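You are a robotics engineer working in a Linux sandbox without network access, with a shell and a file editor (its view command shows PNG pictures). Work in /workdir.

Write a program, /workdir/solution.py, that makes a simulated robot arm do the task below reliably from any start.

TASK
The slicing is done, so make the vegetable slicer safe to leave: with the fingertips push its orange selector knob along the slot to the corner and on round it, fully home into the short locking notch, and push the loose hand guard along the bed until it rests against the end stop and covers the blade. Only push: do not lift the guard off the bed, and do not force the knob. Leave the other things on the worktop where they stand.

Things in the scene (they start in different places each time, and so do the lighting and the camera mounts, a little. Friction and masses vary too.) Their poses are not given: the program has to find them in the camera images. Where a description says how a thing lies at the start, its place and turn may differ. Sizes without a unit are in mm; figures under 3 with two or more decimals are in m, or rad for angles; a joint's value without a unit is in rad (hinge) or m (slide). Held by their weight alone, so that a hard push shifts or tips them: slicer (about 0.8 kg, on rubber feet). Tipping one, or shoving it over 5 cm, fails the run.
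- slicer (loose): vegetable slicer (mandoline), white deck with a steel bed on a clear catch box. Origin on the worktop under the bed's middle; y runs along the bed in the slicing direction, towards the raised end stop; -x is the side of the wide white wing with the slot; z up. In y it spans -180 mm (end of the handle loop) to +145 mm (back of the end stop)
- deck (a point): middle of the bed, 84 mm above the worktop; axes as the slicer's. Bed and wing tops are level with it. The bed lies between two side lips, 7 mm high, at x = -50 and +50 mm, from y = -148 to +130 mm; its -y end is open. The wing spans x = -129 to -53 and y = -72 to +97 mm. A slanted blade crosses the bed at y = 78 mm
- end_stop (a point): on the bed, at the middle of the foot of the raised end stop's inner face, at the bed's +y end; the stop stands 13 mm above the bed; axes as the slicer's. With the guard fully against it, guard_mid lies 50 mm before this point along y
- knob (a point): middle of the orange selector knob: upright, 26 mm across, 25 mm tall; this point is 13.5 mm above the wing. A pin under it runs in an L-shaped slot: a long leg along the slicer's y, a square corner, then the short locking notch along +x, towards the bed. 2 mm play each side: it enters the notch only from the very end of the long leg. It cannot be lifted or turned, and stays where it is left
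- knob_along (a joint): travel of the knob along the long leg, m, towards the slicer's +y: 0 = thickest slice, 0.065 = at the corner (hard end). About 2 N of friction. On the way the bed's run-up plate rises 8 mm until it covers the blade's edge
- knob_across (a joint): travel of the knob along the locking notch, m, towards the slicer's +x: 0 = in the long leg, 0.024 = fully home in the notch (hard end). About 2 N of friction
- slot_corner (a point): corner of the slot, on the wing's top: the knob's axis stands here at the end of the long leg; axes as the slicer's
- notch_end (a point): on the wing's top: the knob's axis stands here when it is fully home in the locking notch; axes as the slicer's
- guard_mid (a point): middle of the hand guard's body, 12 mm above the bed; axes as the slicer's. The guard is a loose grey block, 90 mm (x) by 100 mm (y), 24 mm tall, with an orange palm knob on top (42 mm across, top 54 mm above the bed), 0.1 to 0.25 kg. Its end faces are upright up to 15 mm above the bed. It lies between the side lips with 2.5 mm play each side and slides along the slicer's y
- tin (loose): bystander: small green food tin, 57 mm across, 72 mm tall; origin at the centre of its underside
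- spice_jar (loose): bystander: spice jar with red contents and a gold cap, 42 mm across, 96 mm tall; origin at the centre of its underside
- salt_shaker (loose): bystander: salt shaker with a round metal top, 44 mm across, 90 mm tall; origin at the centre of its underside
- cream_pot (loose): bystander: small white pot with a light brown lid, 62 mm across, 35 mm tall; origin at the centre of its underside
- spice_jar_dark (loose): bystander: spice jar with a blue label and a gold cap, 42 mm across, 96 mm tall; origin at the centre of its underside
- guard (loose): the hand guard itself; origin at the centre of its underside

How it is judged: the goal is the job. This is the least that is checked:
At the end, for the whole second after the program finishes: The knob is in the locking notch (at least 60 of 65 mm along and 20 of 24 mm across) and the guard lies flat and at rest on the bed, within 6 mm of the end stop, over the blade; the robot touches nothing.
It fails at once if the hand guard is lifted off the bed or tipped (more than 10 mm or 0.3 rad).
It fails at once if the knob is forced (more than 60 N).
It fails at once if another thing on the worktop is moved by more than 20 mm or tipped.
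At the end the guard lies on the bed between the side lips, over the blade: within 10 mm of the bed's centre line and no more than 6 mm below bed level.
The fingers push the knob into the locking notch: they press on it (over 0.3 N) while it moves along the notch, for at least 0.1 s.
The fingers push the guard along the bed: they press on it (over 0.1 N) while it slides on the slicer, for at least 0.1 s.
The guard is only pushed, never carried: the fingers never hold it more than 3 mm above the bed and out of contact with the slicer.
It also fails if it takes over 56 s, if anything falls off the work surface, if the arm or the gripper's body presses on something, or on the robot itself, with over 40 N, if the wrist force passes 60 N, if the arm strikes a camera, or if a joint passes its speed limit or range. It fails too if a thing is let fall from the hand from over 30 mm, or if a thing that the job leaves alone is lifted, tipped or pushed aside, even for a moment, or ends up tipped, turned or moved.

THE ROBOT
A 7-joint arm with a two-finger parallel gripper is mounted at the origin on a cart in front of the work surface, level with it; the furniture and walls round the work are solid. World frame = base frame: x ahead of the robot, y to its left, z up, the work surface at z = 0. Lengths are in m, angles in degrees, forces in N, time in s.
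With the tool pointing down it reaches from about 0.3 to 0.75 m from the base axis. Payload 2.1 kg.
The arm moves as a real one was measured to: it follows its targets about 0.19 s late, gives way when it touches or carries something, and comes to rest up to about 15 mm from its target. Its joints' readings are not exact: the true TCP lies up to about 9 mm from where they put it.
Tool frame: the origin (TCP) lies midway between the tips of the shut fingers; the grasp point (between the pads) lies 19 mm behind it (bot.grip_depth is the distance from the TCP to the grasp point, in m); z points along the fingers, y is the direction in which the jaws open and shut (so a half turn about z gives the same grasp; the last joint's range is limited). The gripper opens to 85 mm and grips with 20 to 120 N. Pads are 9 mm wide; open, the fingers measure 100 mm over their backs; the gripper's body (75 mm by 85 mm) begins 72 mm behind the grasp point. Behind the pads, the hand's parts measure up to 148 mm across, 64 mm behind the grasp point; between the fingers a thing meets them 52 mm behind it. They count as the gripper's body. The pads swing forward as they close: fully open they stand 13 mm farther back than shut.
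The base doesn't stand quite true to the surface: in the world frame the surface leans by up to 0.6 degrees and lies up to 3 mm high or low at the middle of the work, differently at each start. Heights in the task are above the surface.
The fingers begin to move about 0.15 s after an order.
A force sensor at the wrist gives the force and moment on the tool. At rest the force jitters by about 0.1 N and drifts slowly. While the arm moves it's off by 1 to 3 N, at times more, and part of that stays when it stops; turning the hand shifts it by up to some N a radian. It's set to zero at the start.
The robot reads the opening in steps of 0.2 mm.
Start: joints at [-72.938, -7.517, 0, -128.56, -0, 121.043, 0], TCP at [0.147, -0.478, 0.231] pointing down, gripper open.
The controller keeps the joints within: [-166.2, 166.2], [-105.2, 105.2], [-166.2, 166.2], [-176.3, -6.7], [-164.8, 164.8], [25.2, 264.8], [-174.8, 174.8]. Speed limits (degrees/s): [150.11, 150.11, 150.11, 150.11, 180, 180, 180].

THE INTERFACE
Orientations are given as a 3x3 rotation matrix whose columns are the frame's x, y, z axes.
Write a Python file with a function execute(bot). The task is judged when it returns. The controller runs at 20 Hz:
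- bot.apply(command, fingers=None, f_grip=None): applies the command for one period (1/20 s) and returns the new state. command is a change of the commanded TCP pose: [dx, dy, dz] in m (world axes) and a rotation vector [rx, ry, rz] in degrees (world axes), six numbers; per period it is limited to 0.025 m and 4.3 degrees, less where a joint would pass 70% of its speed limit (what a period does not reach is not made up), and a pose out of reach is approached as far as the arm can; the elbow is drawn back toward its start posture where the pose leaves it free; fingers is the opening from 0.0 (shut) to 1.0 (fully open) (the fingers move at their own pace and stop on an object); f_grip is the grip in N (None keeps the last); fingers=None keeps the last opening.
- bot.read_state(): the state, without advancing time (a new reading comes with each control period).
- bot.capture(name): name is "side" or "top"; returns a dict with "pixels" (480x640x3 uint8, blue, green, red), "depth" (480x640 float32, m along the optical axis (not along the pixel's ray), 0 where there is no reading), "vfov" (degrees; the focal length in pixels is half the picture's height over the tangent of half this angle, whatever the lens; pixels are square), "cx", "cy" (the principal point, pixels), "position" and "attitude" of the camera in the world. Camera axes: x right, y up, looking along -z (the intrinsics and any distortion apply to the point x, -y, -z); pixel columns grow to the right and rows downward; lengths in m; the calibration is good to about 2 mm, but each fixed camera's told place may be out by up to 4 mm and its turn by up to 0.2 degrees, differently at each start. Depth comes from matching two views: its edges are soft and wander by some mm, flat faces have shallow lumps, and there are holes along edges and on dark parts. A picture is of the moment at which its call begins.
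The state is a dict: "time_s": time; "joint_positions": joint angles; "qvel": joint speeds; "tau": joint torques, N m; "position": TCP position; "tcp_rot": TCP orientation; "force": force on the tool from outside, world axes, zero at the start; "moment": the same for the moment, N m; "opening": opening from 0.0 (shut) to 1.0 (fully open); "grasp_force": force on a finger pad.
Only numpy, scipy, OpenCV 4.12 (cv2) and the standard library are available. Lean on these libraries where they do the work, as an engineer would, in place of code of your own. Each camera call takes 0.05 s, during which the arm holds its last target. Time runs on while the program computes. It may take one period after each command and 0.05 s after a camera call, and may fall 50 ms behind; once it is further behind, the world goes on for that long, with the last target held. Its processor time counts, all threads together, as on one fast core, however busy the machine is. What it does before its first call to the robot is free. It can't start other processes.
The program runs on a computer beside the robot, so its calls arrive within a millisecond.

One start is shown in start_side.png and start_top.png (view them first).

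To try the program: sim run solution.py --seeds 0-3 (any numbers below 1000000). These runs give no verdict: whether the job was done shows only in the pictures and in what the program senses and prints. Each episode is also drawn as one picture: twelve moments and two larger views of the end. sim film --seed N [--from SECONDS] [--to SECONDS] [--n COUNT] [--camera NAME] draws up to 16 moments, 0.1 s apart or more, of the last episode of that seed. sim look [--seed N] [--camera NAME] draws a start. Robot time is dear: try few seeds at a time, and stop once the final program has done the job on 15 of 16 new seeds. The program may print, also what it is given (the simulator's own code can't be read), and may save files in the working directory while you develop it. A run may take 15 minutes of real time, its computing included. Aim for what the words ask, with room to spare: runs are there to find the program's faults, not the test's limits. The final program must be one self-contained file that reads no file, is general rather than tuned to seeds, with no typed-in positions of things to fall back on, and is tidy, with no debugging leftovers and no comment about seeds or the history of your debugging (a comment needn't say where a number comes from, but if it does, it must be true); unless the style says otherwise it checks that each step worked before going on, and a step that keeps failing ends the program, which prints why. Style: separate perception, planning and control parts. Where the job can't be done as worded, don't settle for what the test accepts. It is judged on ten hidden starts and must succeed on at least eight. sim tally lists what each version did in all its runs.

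View /workdir/start_side.png

View /workdir/start_top.png

```bash
cd /workdir; ls -la; sim --help; nproc; python3 -c "import matplotlib; print(matplotlib.__version__)"; python3 --version
```

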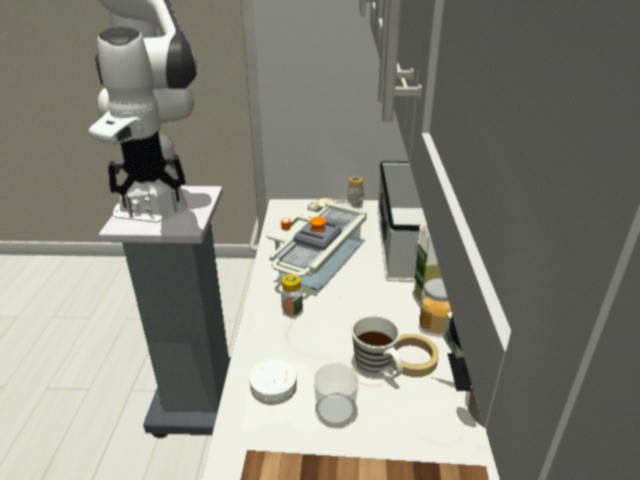

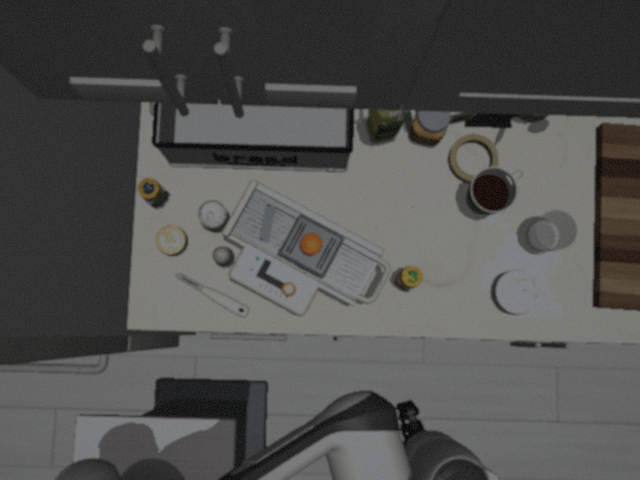

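```text
total 888
drwxr-xr-x  3 agent agent   4096 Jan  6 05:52 .
drwxr-xr-x 23 root  root    4096 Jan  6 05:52 ..
drwxr-xr-x  2 agent agent   4096 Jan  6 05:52 pics
-rw-r--r--  1 agent agent 408254 Jan  1  1970 start_side.png
-rw-r--r--  1 agent agent 485266 Jan  1  1970 start_top.png
usage: sim [-h] {run,look,film,tally} ...

positional arguments:
  {run,look,film,tally}

options:
  -h, --help            show this help message and exit
4
Python 3.13.15
Traceback (most recent call last):
  File "<string>", line 1, in <module>
    import matplotlib; print(matplotlib.__version__)
    ^^^^^^^^^^^^^^^^^
ModuleNotFoundError: No module named 'matplotlib'
```

```bash
cd /workdir; sim run --help; sim look --help; sim film --help; ls pics; for s in 1 2 3 4; do sim look --seed $s; done
```

```text
usage: sim run [-h] [--seeds SEEDS] [--film] program

positional arguments:
  program

options:
  -h, --help     show this help message and exit
  --seeds SEEDS
  --film
usage: sim look [-h] [--seed SEED] [--camera CAMERA]

options:
  -h, --help       show this help message and exit
  --seed SEED
  --camera CAMERA
usage: sim film [-h] [--seed SEED] [--from START] [--to STOP] [--n N]
                [--camera CAMERA]

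options:
  -h, --help       show this help message and exit
  --seed SEED
  --from START
  --to STOP
  --n N
  --camera CAMERA
picture: /workdir/pics/look_1.png
picture: /workdir/pics/look_2.png
picture: /workdir/pics/look_3.png
picture: /workdir/pics/look_4.png
```

View /workdir/pics/look_1.png

View /workdir/pics/look_2.png

```bash
cd /workdir; mkdir -p data; cat > grab.py <<'E'
import numpy as np, pickle, time, os
def execute(bot):
    out={'state':bot.read_state()}
    for n in ('top','side'):
        out[n]=[bot.capture(n) for _ in range(4)]
    k=len(os.listdir('/workdir/data'))
    pickle.dump(out,open(f'/workdir/data/g_{time.time():.0f}_{k}.pkl','wb'))
    print(out['state'])
    for n in ('top','side'): print({a:b for a,b in out[n][0].items() if a not in('pixels','depth')})
E
time sim run grab.py --seeds 0-7; ls data
```

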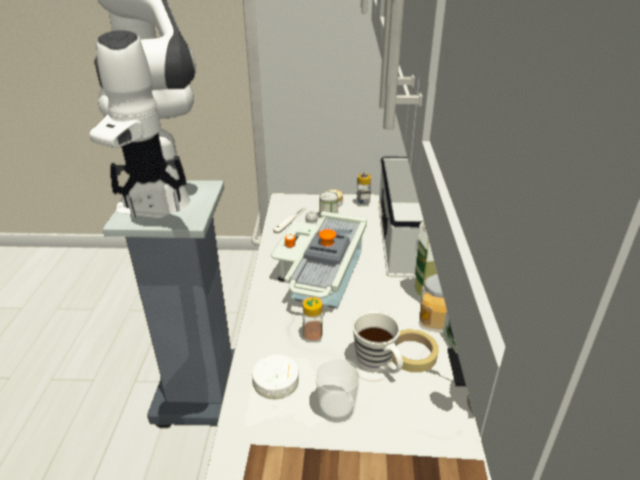

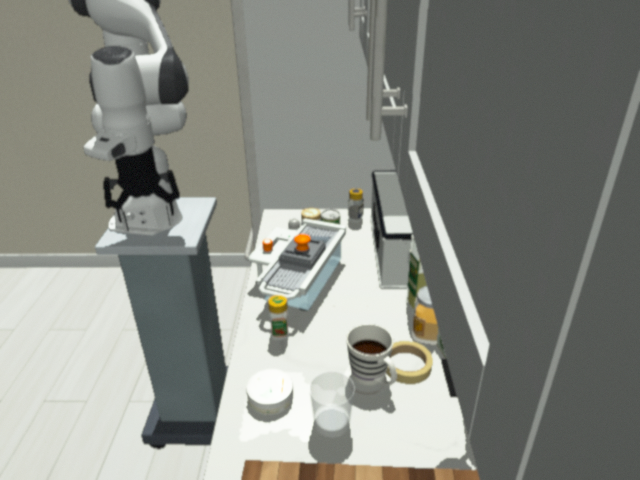

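```text
seed 0: ran (1.7 s)
  peaks (forces smoothed over 0.04 s; joint_speed as a share of its limit): {'wrist_N': 0.07, 'joint_speed': 0.0}
  printed:
    {'time_s': 0.0, 'joint_positions': array([-7.29377483e+01, -7.32369980e+00,  4.34055219e-04, -1.28545879e+02,
           -4.04223015e-06,  1.21038800e+02,  4.30124884e-04]), 'qvel': array([-0.15993671, -0.05254111, -0.13009164,  0.00459126,  0.06919446,
            0.24758441,  0.02583457]), 'tau': array([ -0.07070355, -26.6438702 ,  -0.17907243,  23.46032273,
             0.67785785,   2.47475154,   0.07250686]), 'position': array([ 0.1466315 , -0.47774048,  0.22973407]), 'tcp_rot': array([[ 2.93409090e-01, -9.55986518e-01, -9.40082575e-04],
           [-9.55981622e-01, -2.93410596e-01,  3.05938577e-03],
           [-3.20056174e-03,  1.05006946e-06, -9.99994878e-01]]), 'force': array([0., 0., 0.]), 'moment': array([-0.00397239, -0.00256949, -0.0059751 ]), 'grasp_force': 0.0, 'opening': 1.0004683840749415}
    {'vfov': 39.147887935886516, 'cx': 313.8919932268152, 'cy': 244.93066107453288, 'position': array([ 0.33547938, -0.29484781,  1.39142285]), 'attitude': array([[ 0.0040665 ,  0.9917479 , -0.12813883],
           [-0.99998591,  0.00359575, -0.00390486],
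           [-0.00341189,  0.1281529 ,  0.99174855]])}
    {'vfov': 49.64169657810805, 'cx': 315.47346782026295, 'cy': 241.1702551738778, 'position': array([ 0.51653429, -1.42962377,  0.77123383]), 'attitude': array([[ 0.99969771,  0.00750388,  0.02341334],
           [ 0.0160691 ,  0.52133548, -0.85320051],
           [-0.01860852,  0.85331882,  0.5210573 ]])}
seed 1: ran (1.7 s)
  peaks (forces smoothed over 0.04 s; joint_speed as a share of its limit): {'wrist_N': 0.04, 'joint_speed': 0.0}
  printed:
    {'time_s': 0.0, 'joint_positions': array([-7.29374836e+01, -7.32397643e+00,  4.91676717e-05, -1.28546194e+02,
            7.46178264e-05,  1.21039447e+02, -1.15512859e-04]), 'qvel': array([-0.13296513,  0.00380954,  0.17053686,  0.14573727,  0.09456964,
            0.11251189,  0.05998761]), 'tau': array([  0.18842786, -26.70045906,   0.12326108,  23.47366077,
             0.71247709,   2.48057326,   0.07188526]), 'position': array([ 0.14663133, -0.47774212,  0.22973494]), 'tcp_rot': array([[ 2.93415576e-01, -9.55984532e-01, -9.35020289e-04],
           [-9.55979667e-01, -2.93417066e-01,  3.04984191e-03],
           [-3.18995260e-03, -1.01073815e-06, -9.99994912e-01]]), 'force': array([0., 0., 0.]), 'moment': array([ 0.00589629, -0.01349043,  0.00399128]), 'grasp_force': 0.0, 'opening': 1.0004683840749415}
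    {'vfov': 39.147887935886516, 'cx': 313.8919932268152, 'cy': 244.93066107453288, 'position': array([ 0.34896728, -0.29778978,  1.38686267]), 'attitude': array([[-0.0192393 ,  0.99524903, -0.09544217],
           [-0.99979267, -0.01851435,  0.00847548],
           [ 0.00666816,  0.09558545,  0.99539889]])}
    {'vfov': 49.64169657810805, 'cx': 315.47346782026295, 'cy': 241.1702551738778, 'position': array([ 0.54053819, -1.41967648,  0.79789292]), 'attitude': array([[ 0.99916027, -0.00591311,  0.04054356],
           [ 0.03706233,  0.55230626, -0.83281702],
           [-0.01746793,  0.83362032,  0.55206162]])}
seed 2: ran (1.7 s)
  peaks (forces smoothed over 0.04 s; joint_speed as a share of its limit): {'wrist_N': 0.06, 'joint_speed': 0.0}
  printed:
    {'time_s': 0.0, 'joint_positions': array([-7.29371054e+01, -7.32331686e+00,  2.25999894e-04, -1.28545892e+02,
           -2.28535419e-04,  1.21039775e+02,  6.28392846e-05]), 'qvel': array([ 0.09662648,  0.05120292,  0.08364786, -0.1344816 ,  0.06864436,
            0.03297719,  0.01608262]), 'tau': array([ -0.13131034, -26.62107954,  -0.28153621,  23.46564172,
             0.68642707,   2.47869438,   0.03503833]), 'position': array([ 0.14663566, -0.47774369,  0.2297321 ]), 'tcp_rot': array([[ 2.93424444e-01, -9.55981805e-01, -9.39911429e-04],
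           [-9.55976943e-01, -2.93425950e-01,  3.04888161e-03],
           [-3.19046975e-03,  3.91726352e-06, -9.99994910e-01]]), 'force': array([0., 0., 0.]), 'moment': array([ 0.00148496,  0.00774713, -0.00421938]), 'grasp_force': 0.0, 'opening': 1.0004683840749415}
    {'vfov': 39.147887935886516, 'cx': 313.8919932268152, 'cy': 244.93066107453288, 'position': array([ 0.31952244, -0.31491335,  1.41144534]), 'attitude': array([[-0.02892193,  0.99168173, -0.12542279],
           [-0.99949828, -0.03031176, -0.00918659],
           [-0.01291196,  0.12509417,  0.99206085]])}
    {'vfov': 49.64169657810805, 'cx': 315.47346782026295, 'cy': 241.1702551738778, 'position': array([ 0.53706604, -1.43186766,  0.78417807]), 'attitude': array([[ 9.99663393e-01, -6.44368580e-04,  2.59361937e-02],
           [ 2.25562357e-02,  5.15518830e-01, -8.56581317e-01],
           [-1.28186421e-02,  8.56878008e-01,  5.15359837e-01]])}
seed 3: ran (1.7 s)
  peaks (forces smoothed over 0.04 s; joint_speed as a share of its limit): {'wrist_N': 0.05, 'joint_speed': 0.0}
  printed:
    {'time_s': 0.0, 'joint_positions': array([-7.29373791e+01, -7.32447946e+00,  1.04170569e-03, -1.28546158e+02,
            4.53407996e-04,  1.21039296e+02,  1.59691942e-04]), 'qvel': array([ 0.0171251 ,  0.07787388, -0.04519535, -0.08606221, -0.00357716,
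           -0.09379516, -0.02482085]), 'tau': array([ -0.26693754, -26.77151669,  -0.45473353,  23.38140435,
             0.67933872,   2.48502993,   0.08000885]), 'position': array([ 0.14664164, -0.47773937,  0.22973939]), 'tcp_rot': array([[ 2.93425894e-01, -9.55981370e-01, -9.29782050e-04],
           [-9.55976523e-01, -2.93427368e-01,  3.04434750e-03],
           [-3.18316300e-03, -4.44057843e-06, -9.99994934e-01]]), 'force': array([0., 0., 0.]), 'moment': array([-0.00392424, -0.0054554 , -0.00834225]), 'grasp_force': 0.0, 'opening': 1.0004683840749415}
    {'vfov': 39.147887935886516, 'cx': 313.8919932268152, 'cy': 244.93066107453288, 'position': array([ 0.32353498, -0.30971492,  1.4037249 ]), 'attitude': array([[-0.01245807,  0.99256792, -0.12105252],
           [-0.99988935, -0.01335021, -0.00656159],
           [-0.0081289 ,  0.12095738,  0.99262442]])}
    {'vfov': 49.64169657810805, 'cx': 315.47346782026295, 'cy': 241.1702551738778, 'position': array([ 0.50826055, -1.43201048,  0.7834267 ]), 'attitude': array([[ 0.99902463, -0.04366448,  0.00657313],
           [ 0.02880604,  0.53164322, -0.84647841],
           [ 0.03346648,  0.84584212,  0.53238247]])}
seed 4: ran (1.7 s)
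  peaks (forces smoothed over 0.04 s; joint_speed as a share of its limit): {'wrist_N': 0.05, 'joint_speed': 0.0}
  printed:
    {'time_s': 0.0, 'joint_positions': array([-7.29374011e+01, -7.32428164e+00,  1.48434232e-04, -1.28545804e+02,
            1.28379925e-04,  1.21039261e+02, -4.44619034e-04]), 'qvel': array([-0.04482261, -0.0912977 , -0.06782249, -0.0293168 ,  0.03971251,
           -0.00343724,  0.07193261]), 'tau': array([ 1.45855472e-01, -2.68101615e+01,  2.14595726e-02,  2.34232633e+01,
            6.72614518e-01,  2.51117970e+00,  2.67032665e-02]), 'position': array([ 0.14663374, -0.47774399,  0.22974044]), 'tcp_rot': array([[ 2.93423632e-01, -9.55982062e-01, -9.31860625e-04],
           [-9.55977224e-01, -2.93425112e-01,  3.04150037e-03],
           [-3.18105110e-03, -1.61055204e-06, -9.99994940e-01]]), 'force': array([0., 0., 0.]), 'moment': array([ 0.01549504, -0.01112918,  0.0166399 ]), 'grasp_force': 0.0, 'opening': 1.0004683840749415}
    {'vfov': 39.147887935886516, 'cx': 313.8919932268152, 'cy': 244.93066107453288, 'position': array([ 0.34740311, -0.29760876,  1.3870789 ]), 'attitude': array([[-0.03140361,  0.99174083, -0.12435406],
           [-0.99948293, -0.03029921,  0.01076283],
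           [ 0.00690611,  0.12462775,  0.99217953]])}
    {'vfov': 49.64169657810805, 'cx': 315.47346782026295, 'cy': 241.1702551738778, 'position': array([ 0.52774848, -1.41674096,  0.80304109]), 'attitude': array([[ 0.99938656, -0.02890901,  0.01976806],
           [ 0.03222705,  0.53818605, -0.84220971],
           [ 0.01370855,  0.84233013,  0.53878755]])}
seed 5: ran (1.7 s)
  peaks (forces smoothed over 0.04 s; joint_speed as a share of its limit): {'wrist_N': 0.05, 'joint_speed': 0.0}
  printed:
    {'time_s': 0.0, 'joint_positions': array([-7.29373493e+01, -7.32321538e+00,  8.41809271e-05, -1.28546260e+02,
            1.79372748e-04,  1.21039115e+02, -5.19646562e-04]), 'qvel': array([-0.08031514, -0.12783623,  0.04506778, -0.00095523,  0.0722062 ,
           -0.18768063, -0.07931489]), 'tau': array([ -0.07017766, -26.6002543 ,  -0.20628144,  23.43544717,
             0.66512638,   2.47470966,   0.08651765]), 'position': array([ 0.14663205, -0.47773814,  0.22972727]), 'tcp_rot': array([[ 2.93424219e-01, -9.55981875e-01, -9.39538833e-04],
           [-9.55976947e-01, -2.93425723e-01,  3.06960514e-03],
           [-3.21017174e-03, -2.51902601e-06, -9.99994847e-01]]), 'force': array([0., 0., 0.]), 'moment': array([-0.00130951,  0.00350514,  0.00561878]), 'grasp_force': 0.0, 'opening': 1.0004683840749415}
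    {'vfov': 39.147887935886516, 'cx': 313.8919932268152, 'cy': 244.93066107453288, 'position': array([ 0.3133229 , -0.31163999,  1.41180132]), 'attitude': array([[-0.01841557,  0.99063369, -0.13529878],
           [-0.9998049 , -0.01921246, -0.00458642],
           [-0.00714289,  0.13518792,  0.99079423]])}
    {'vfov': 49.64169657810805, 'cx': 315.47346782026295, 'cy': 241.1702551738778, 'position': array([ 0.54612627, -1.43678946,  0.77195637]), 'attitude': array([[ 0.99894266, -0.00720943,  0.04540475],
           [ 0.0426345 ,  0.51478934, -0.85625594],
           [-0.01720077,  0.85728639,  0.51455241]])}
seed 6: ran (1.7 s)
  peaks (forces smoothed over 0.04 s; joint_speed as a share of its limit): {'wrist_N': 0.05, 'joint_speed': 0.0}
  printed:
    {'time_s': 0.0, 'joint_positions': array([-7.29377753e+01, -7.32399761e+00,  7.01637755e-05, -1.28546039e+02,
           -3.13605433e-04,  1.21039638e+02, -5.02127558e-05]), 'qvel': array([ 0.00809937, -0.08569964, -0.04706111,  0.02699124,  0.01383295,
           -0.04175165,  0.00998471]), 'tau': array([  0.17636621, -26.65365867,   0.05334443,  23.45372057,
             0.6526569 ,   2.49140033,   0.04763965]), 'position': array([ 0.14662835, -0.47774533,  0.22973666]), 'tcp_rot': array([[ 2.93413313e-01, -9.55985223e-01, -9.38714962e-04],
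           [-9.55980383e-01, -2.93414815e-01,  3.04198558e-03],
           [-3.18352614e-03,  4.83402082e-06, -9.99994933e-01]]), 'force': array([0., 0., 0.]), 'moment': array([0.00681695, 0.00248076, 0.00316174]), 'grasp_force': 0.0, 'opening': 1.0004683840749415}
    {'vfov': 39.147887935886516, 'cx': 313.8919932268152, 'cy': 244.93066107453288, 'position': array([ 0.33180249, -0.32118712,  1.41568534]), 'attitude': array([[ 0.02295625,  0.99326445, -0.1135726 ],
           [-0.99972493,  0.02226151, -0.00738174],
           [-0.00480372,  0.11371082,  0.99350228]])}
    {'vfov': 49.64169657810805, 'cx': 315.47346782026295, 'cy': 241.1702551738778, 'position': array([ 0.52576035, -1.43363893,  0.79769811]), 'attitude': array([[ 0.99965818, -0.01167277,  0.02339383],
           [ 0.02602265,  0.53046444, -0.84730768],
           [-0.00251917,  0.84762682,  0.53058687]])}
seed 7: ran (1.7 s)
  peaks (forces smoothed over 0.04 s; joint_speed as a share of its limit): {'wrist_N': 0.05, 'joint_speed': 0.0}
  printed:
    {'time_s': 0.0, 'joint_positions': array([-7.29376891e+01, -7.32328367e+00,  3.39271894e-04, -1.28546468e+02,
            1.37732982e-04,  1.21039151e+02, -6.49903020e-05]), 'qvel': array([-0.00266899,  0.03010784,  0.14389235, -0.07473857,  0.06815053,
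            0.05411631, -0.06347665]), 'tau': array([ -0.14300825, -26.63751085,  -0.39633746,  23.50577381,
             0.66560666,   2.43958324,   0.07522429]), 'position': array([ 0.14663076, -0.47773724,  0.22972626]), 'tcp_rot': array([[ 2.93415540e-01, -9.55984537e-01, -9.41204302e-04],
           [-9.55979604e-01, -2.93417050e-01,  3.07099165e-03],
           [-3.21198592e-03, -1.30455569e-06, -9.99994842e-01]]), 'force': array([0., 0., 0.]), 'moment': array([-0.00832127,  0.00557263,  0.0150966 ]), 'grasp_force': 0.0, 'opening': 1.0004683840749415}
    {'vfov': 39.147887935886516, 'cx': 313.8919932268152, 'cy': 244.93066107453288, 'position': array([ 0.33283344, -0.29979184,  1.38269852]), 'attitude': array([[-0.01668156,  0.99337834, -0.11367148],
           [-0.99970848, -0.01458619,  0.0192405 ],
           [ 0.01745506,  0.1139593 ,  0.99333207]])}
    {'vfov': 49.64169657810805, 'cx': 315.47346782026295, 'cy': 241.1702551738778, 'position': array([ 0.51510705, -1.45165014,  0.76007435]), 'attitude': array([[ 0.99896874, -0.0398783 ,  0.02170675],
           [ 0.03889745,  0.50508494, -0.86219266],
           [ 0.02341902,  0.86214785,  0.50611523]])}
8 run
g_1799214806_0.pkl
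g_1799214806_1.pkl
g_1799214807_2.pkl
g_1799214809_3.pkl
g_1799214825_4.pkl
g_1799214828_5.pkl
g_1799214828_6.pkl
g_1799214831_7.pkl

real	0m41.681s
user	0m0.046s
sys	0m0.011s
```

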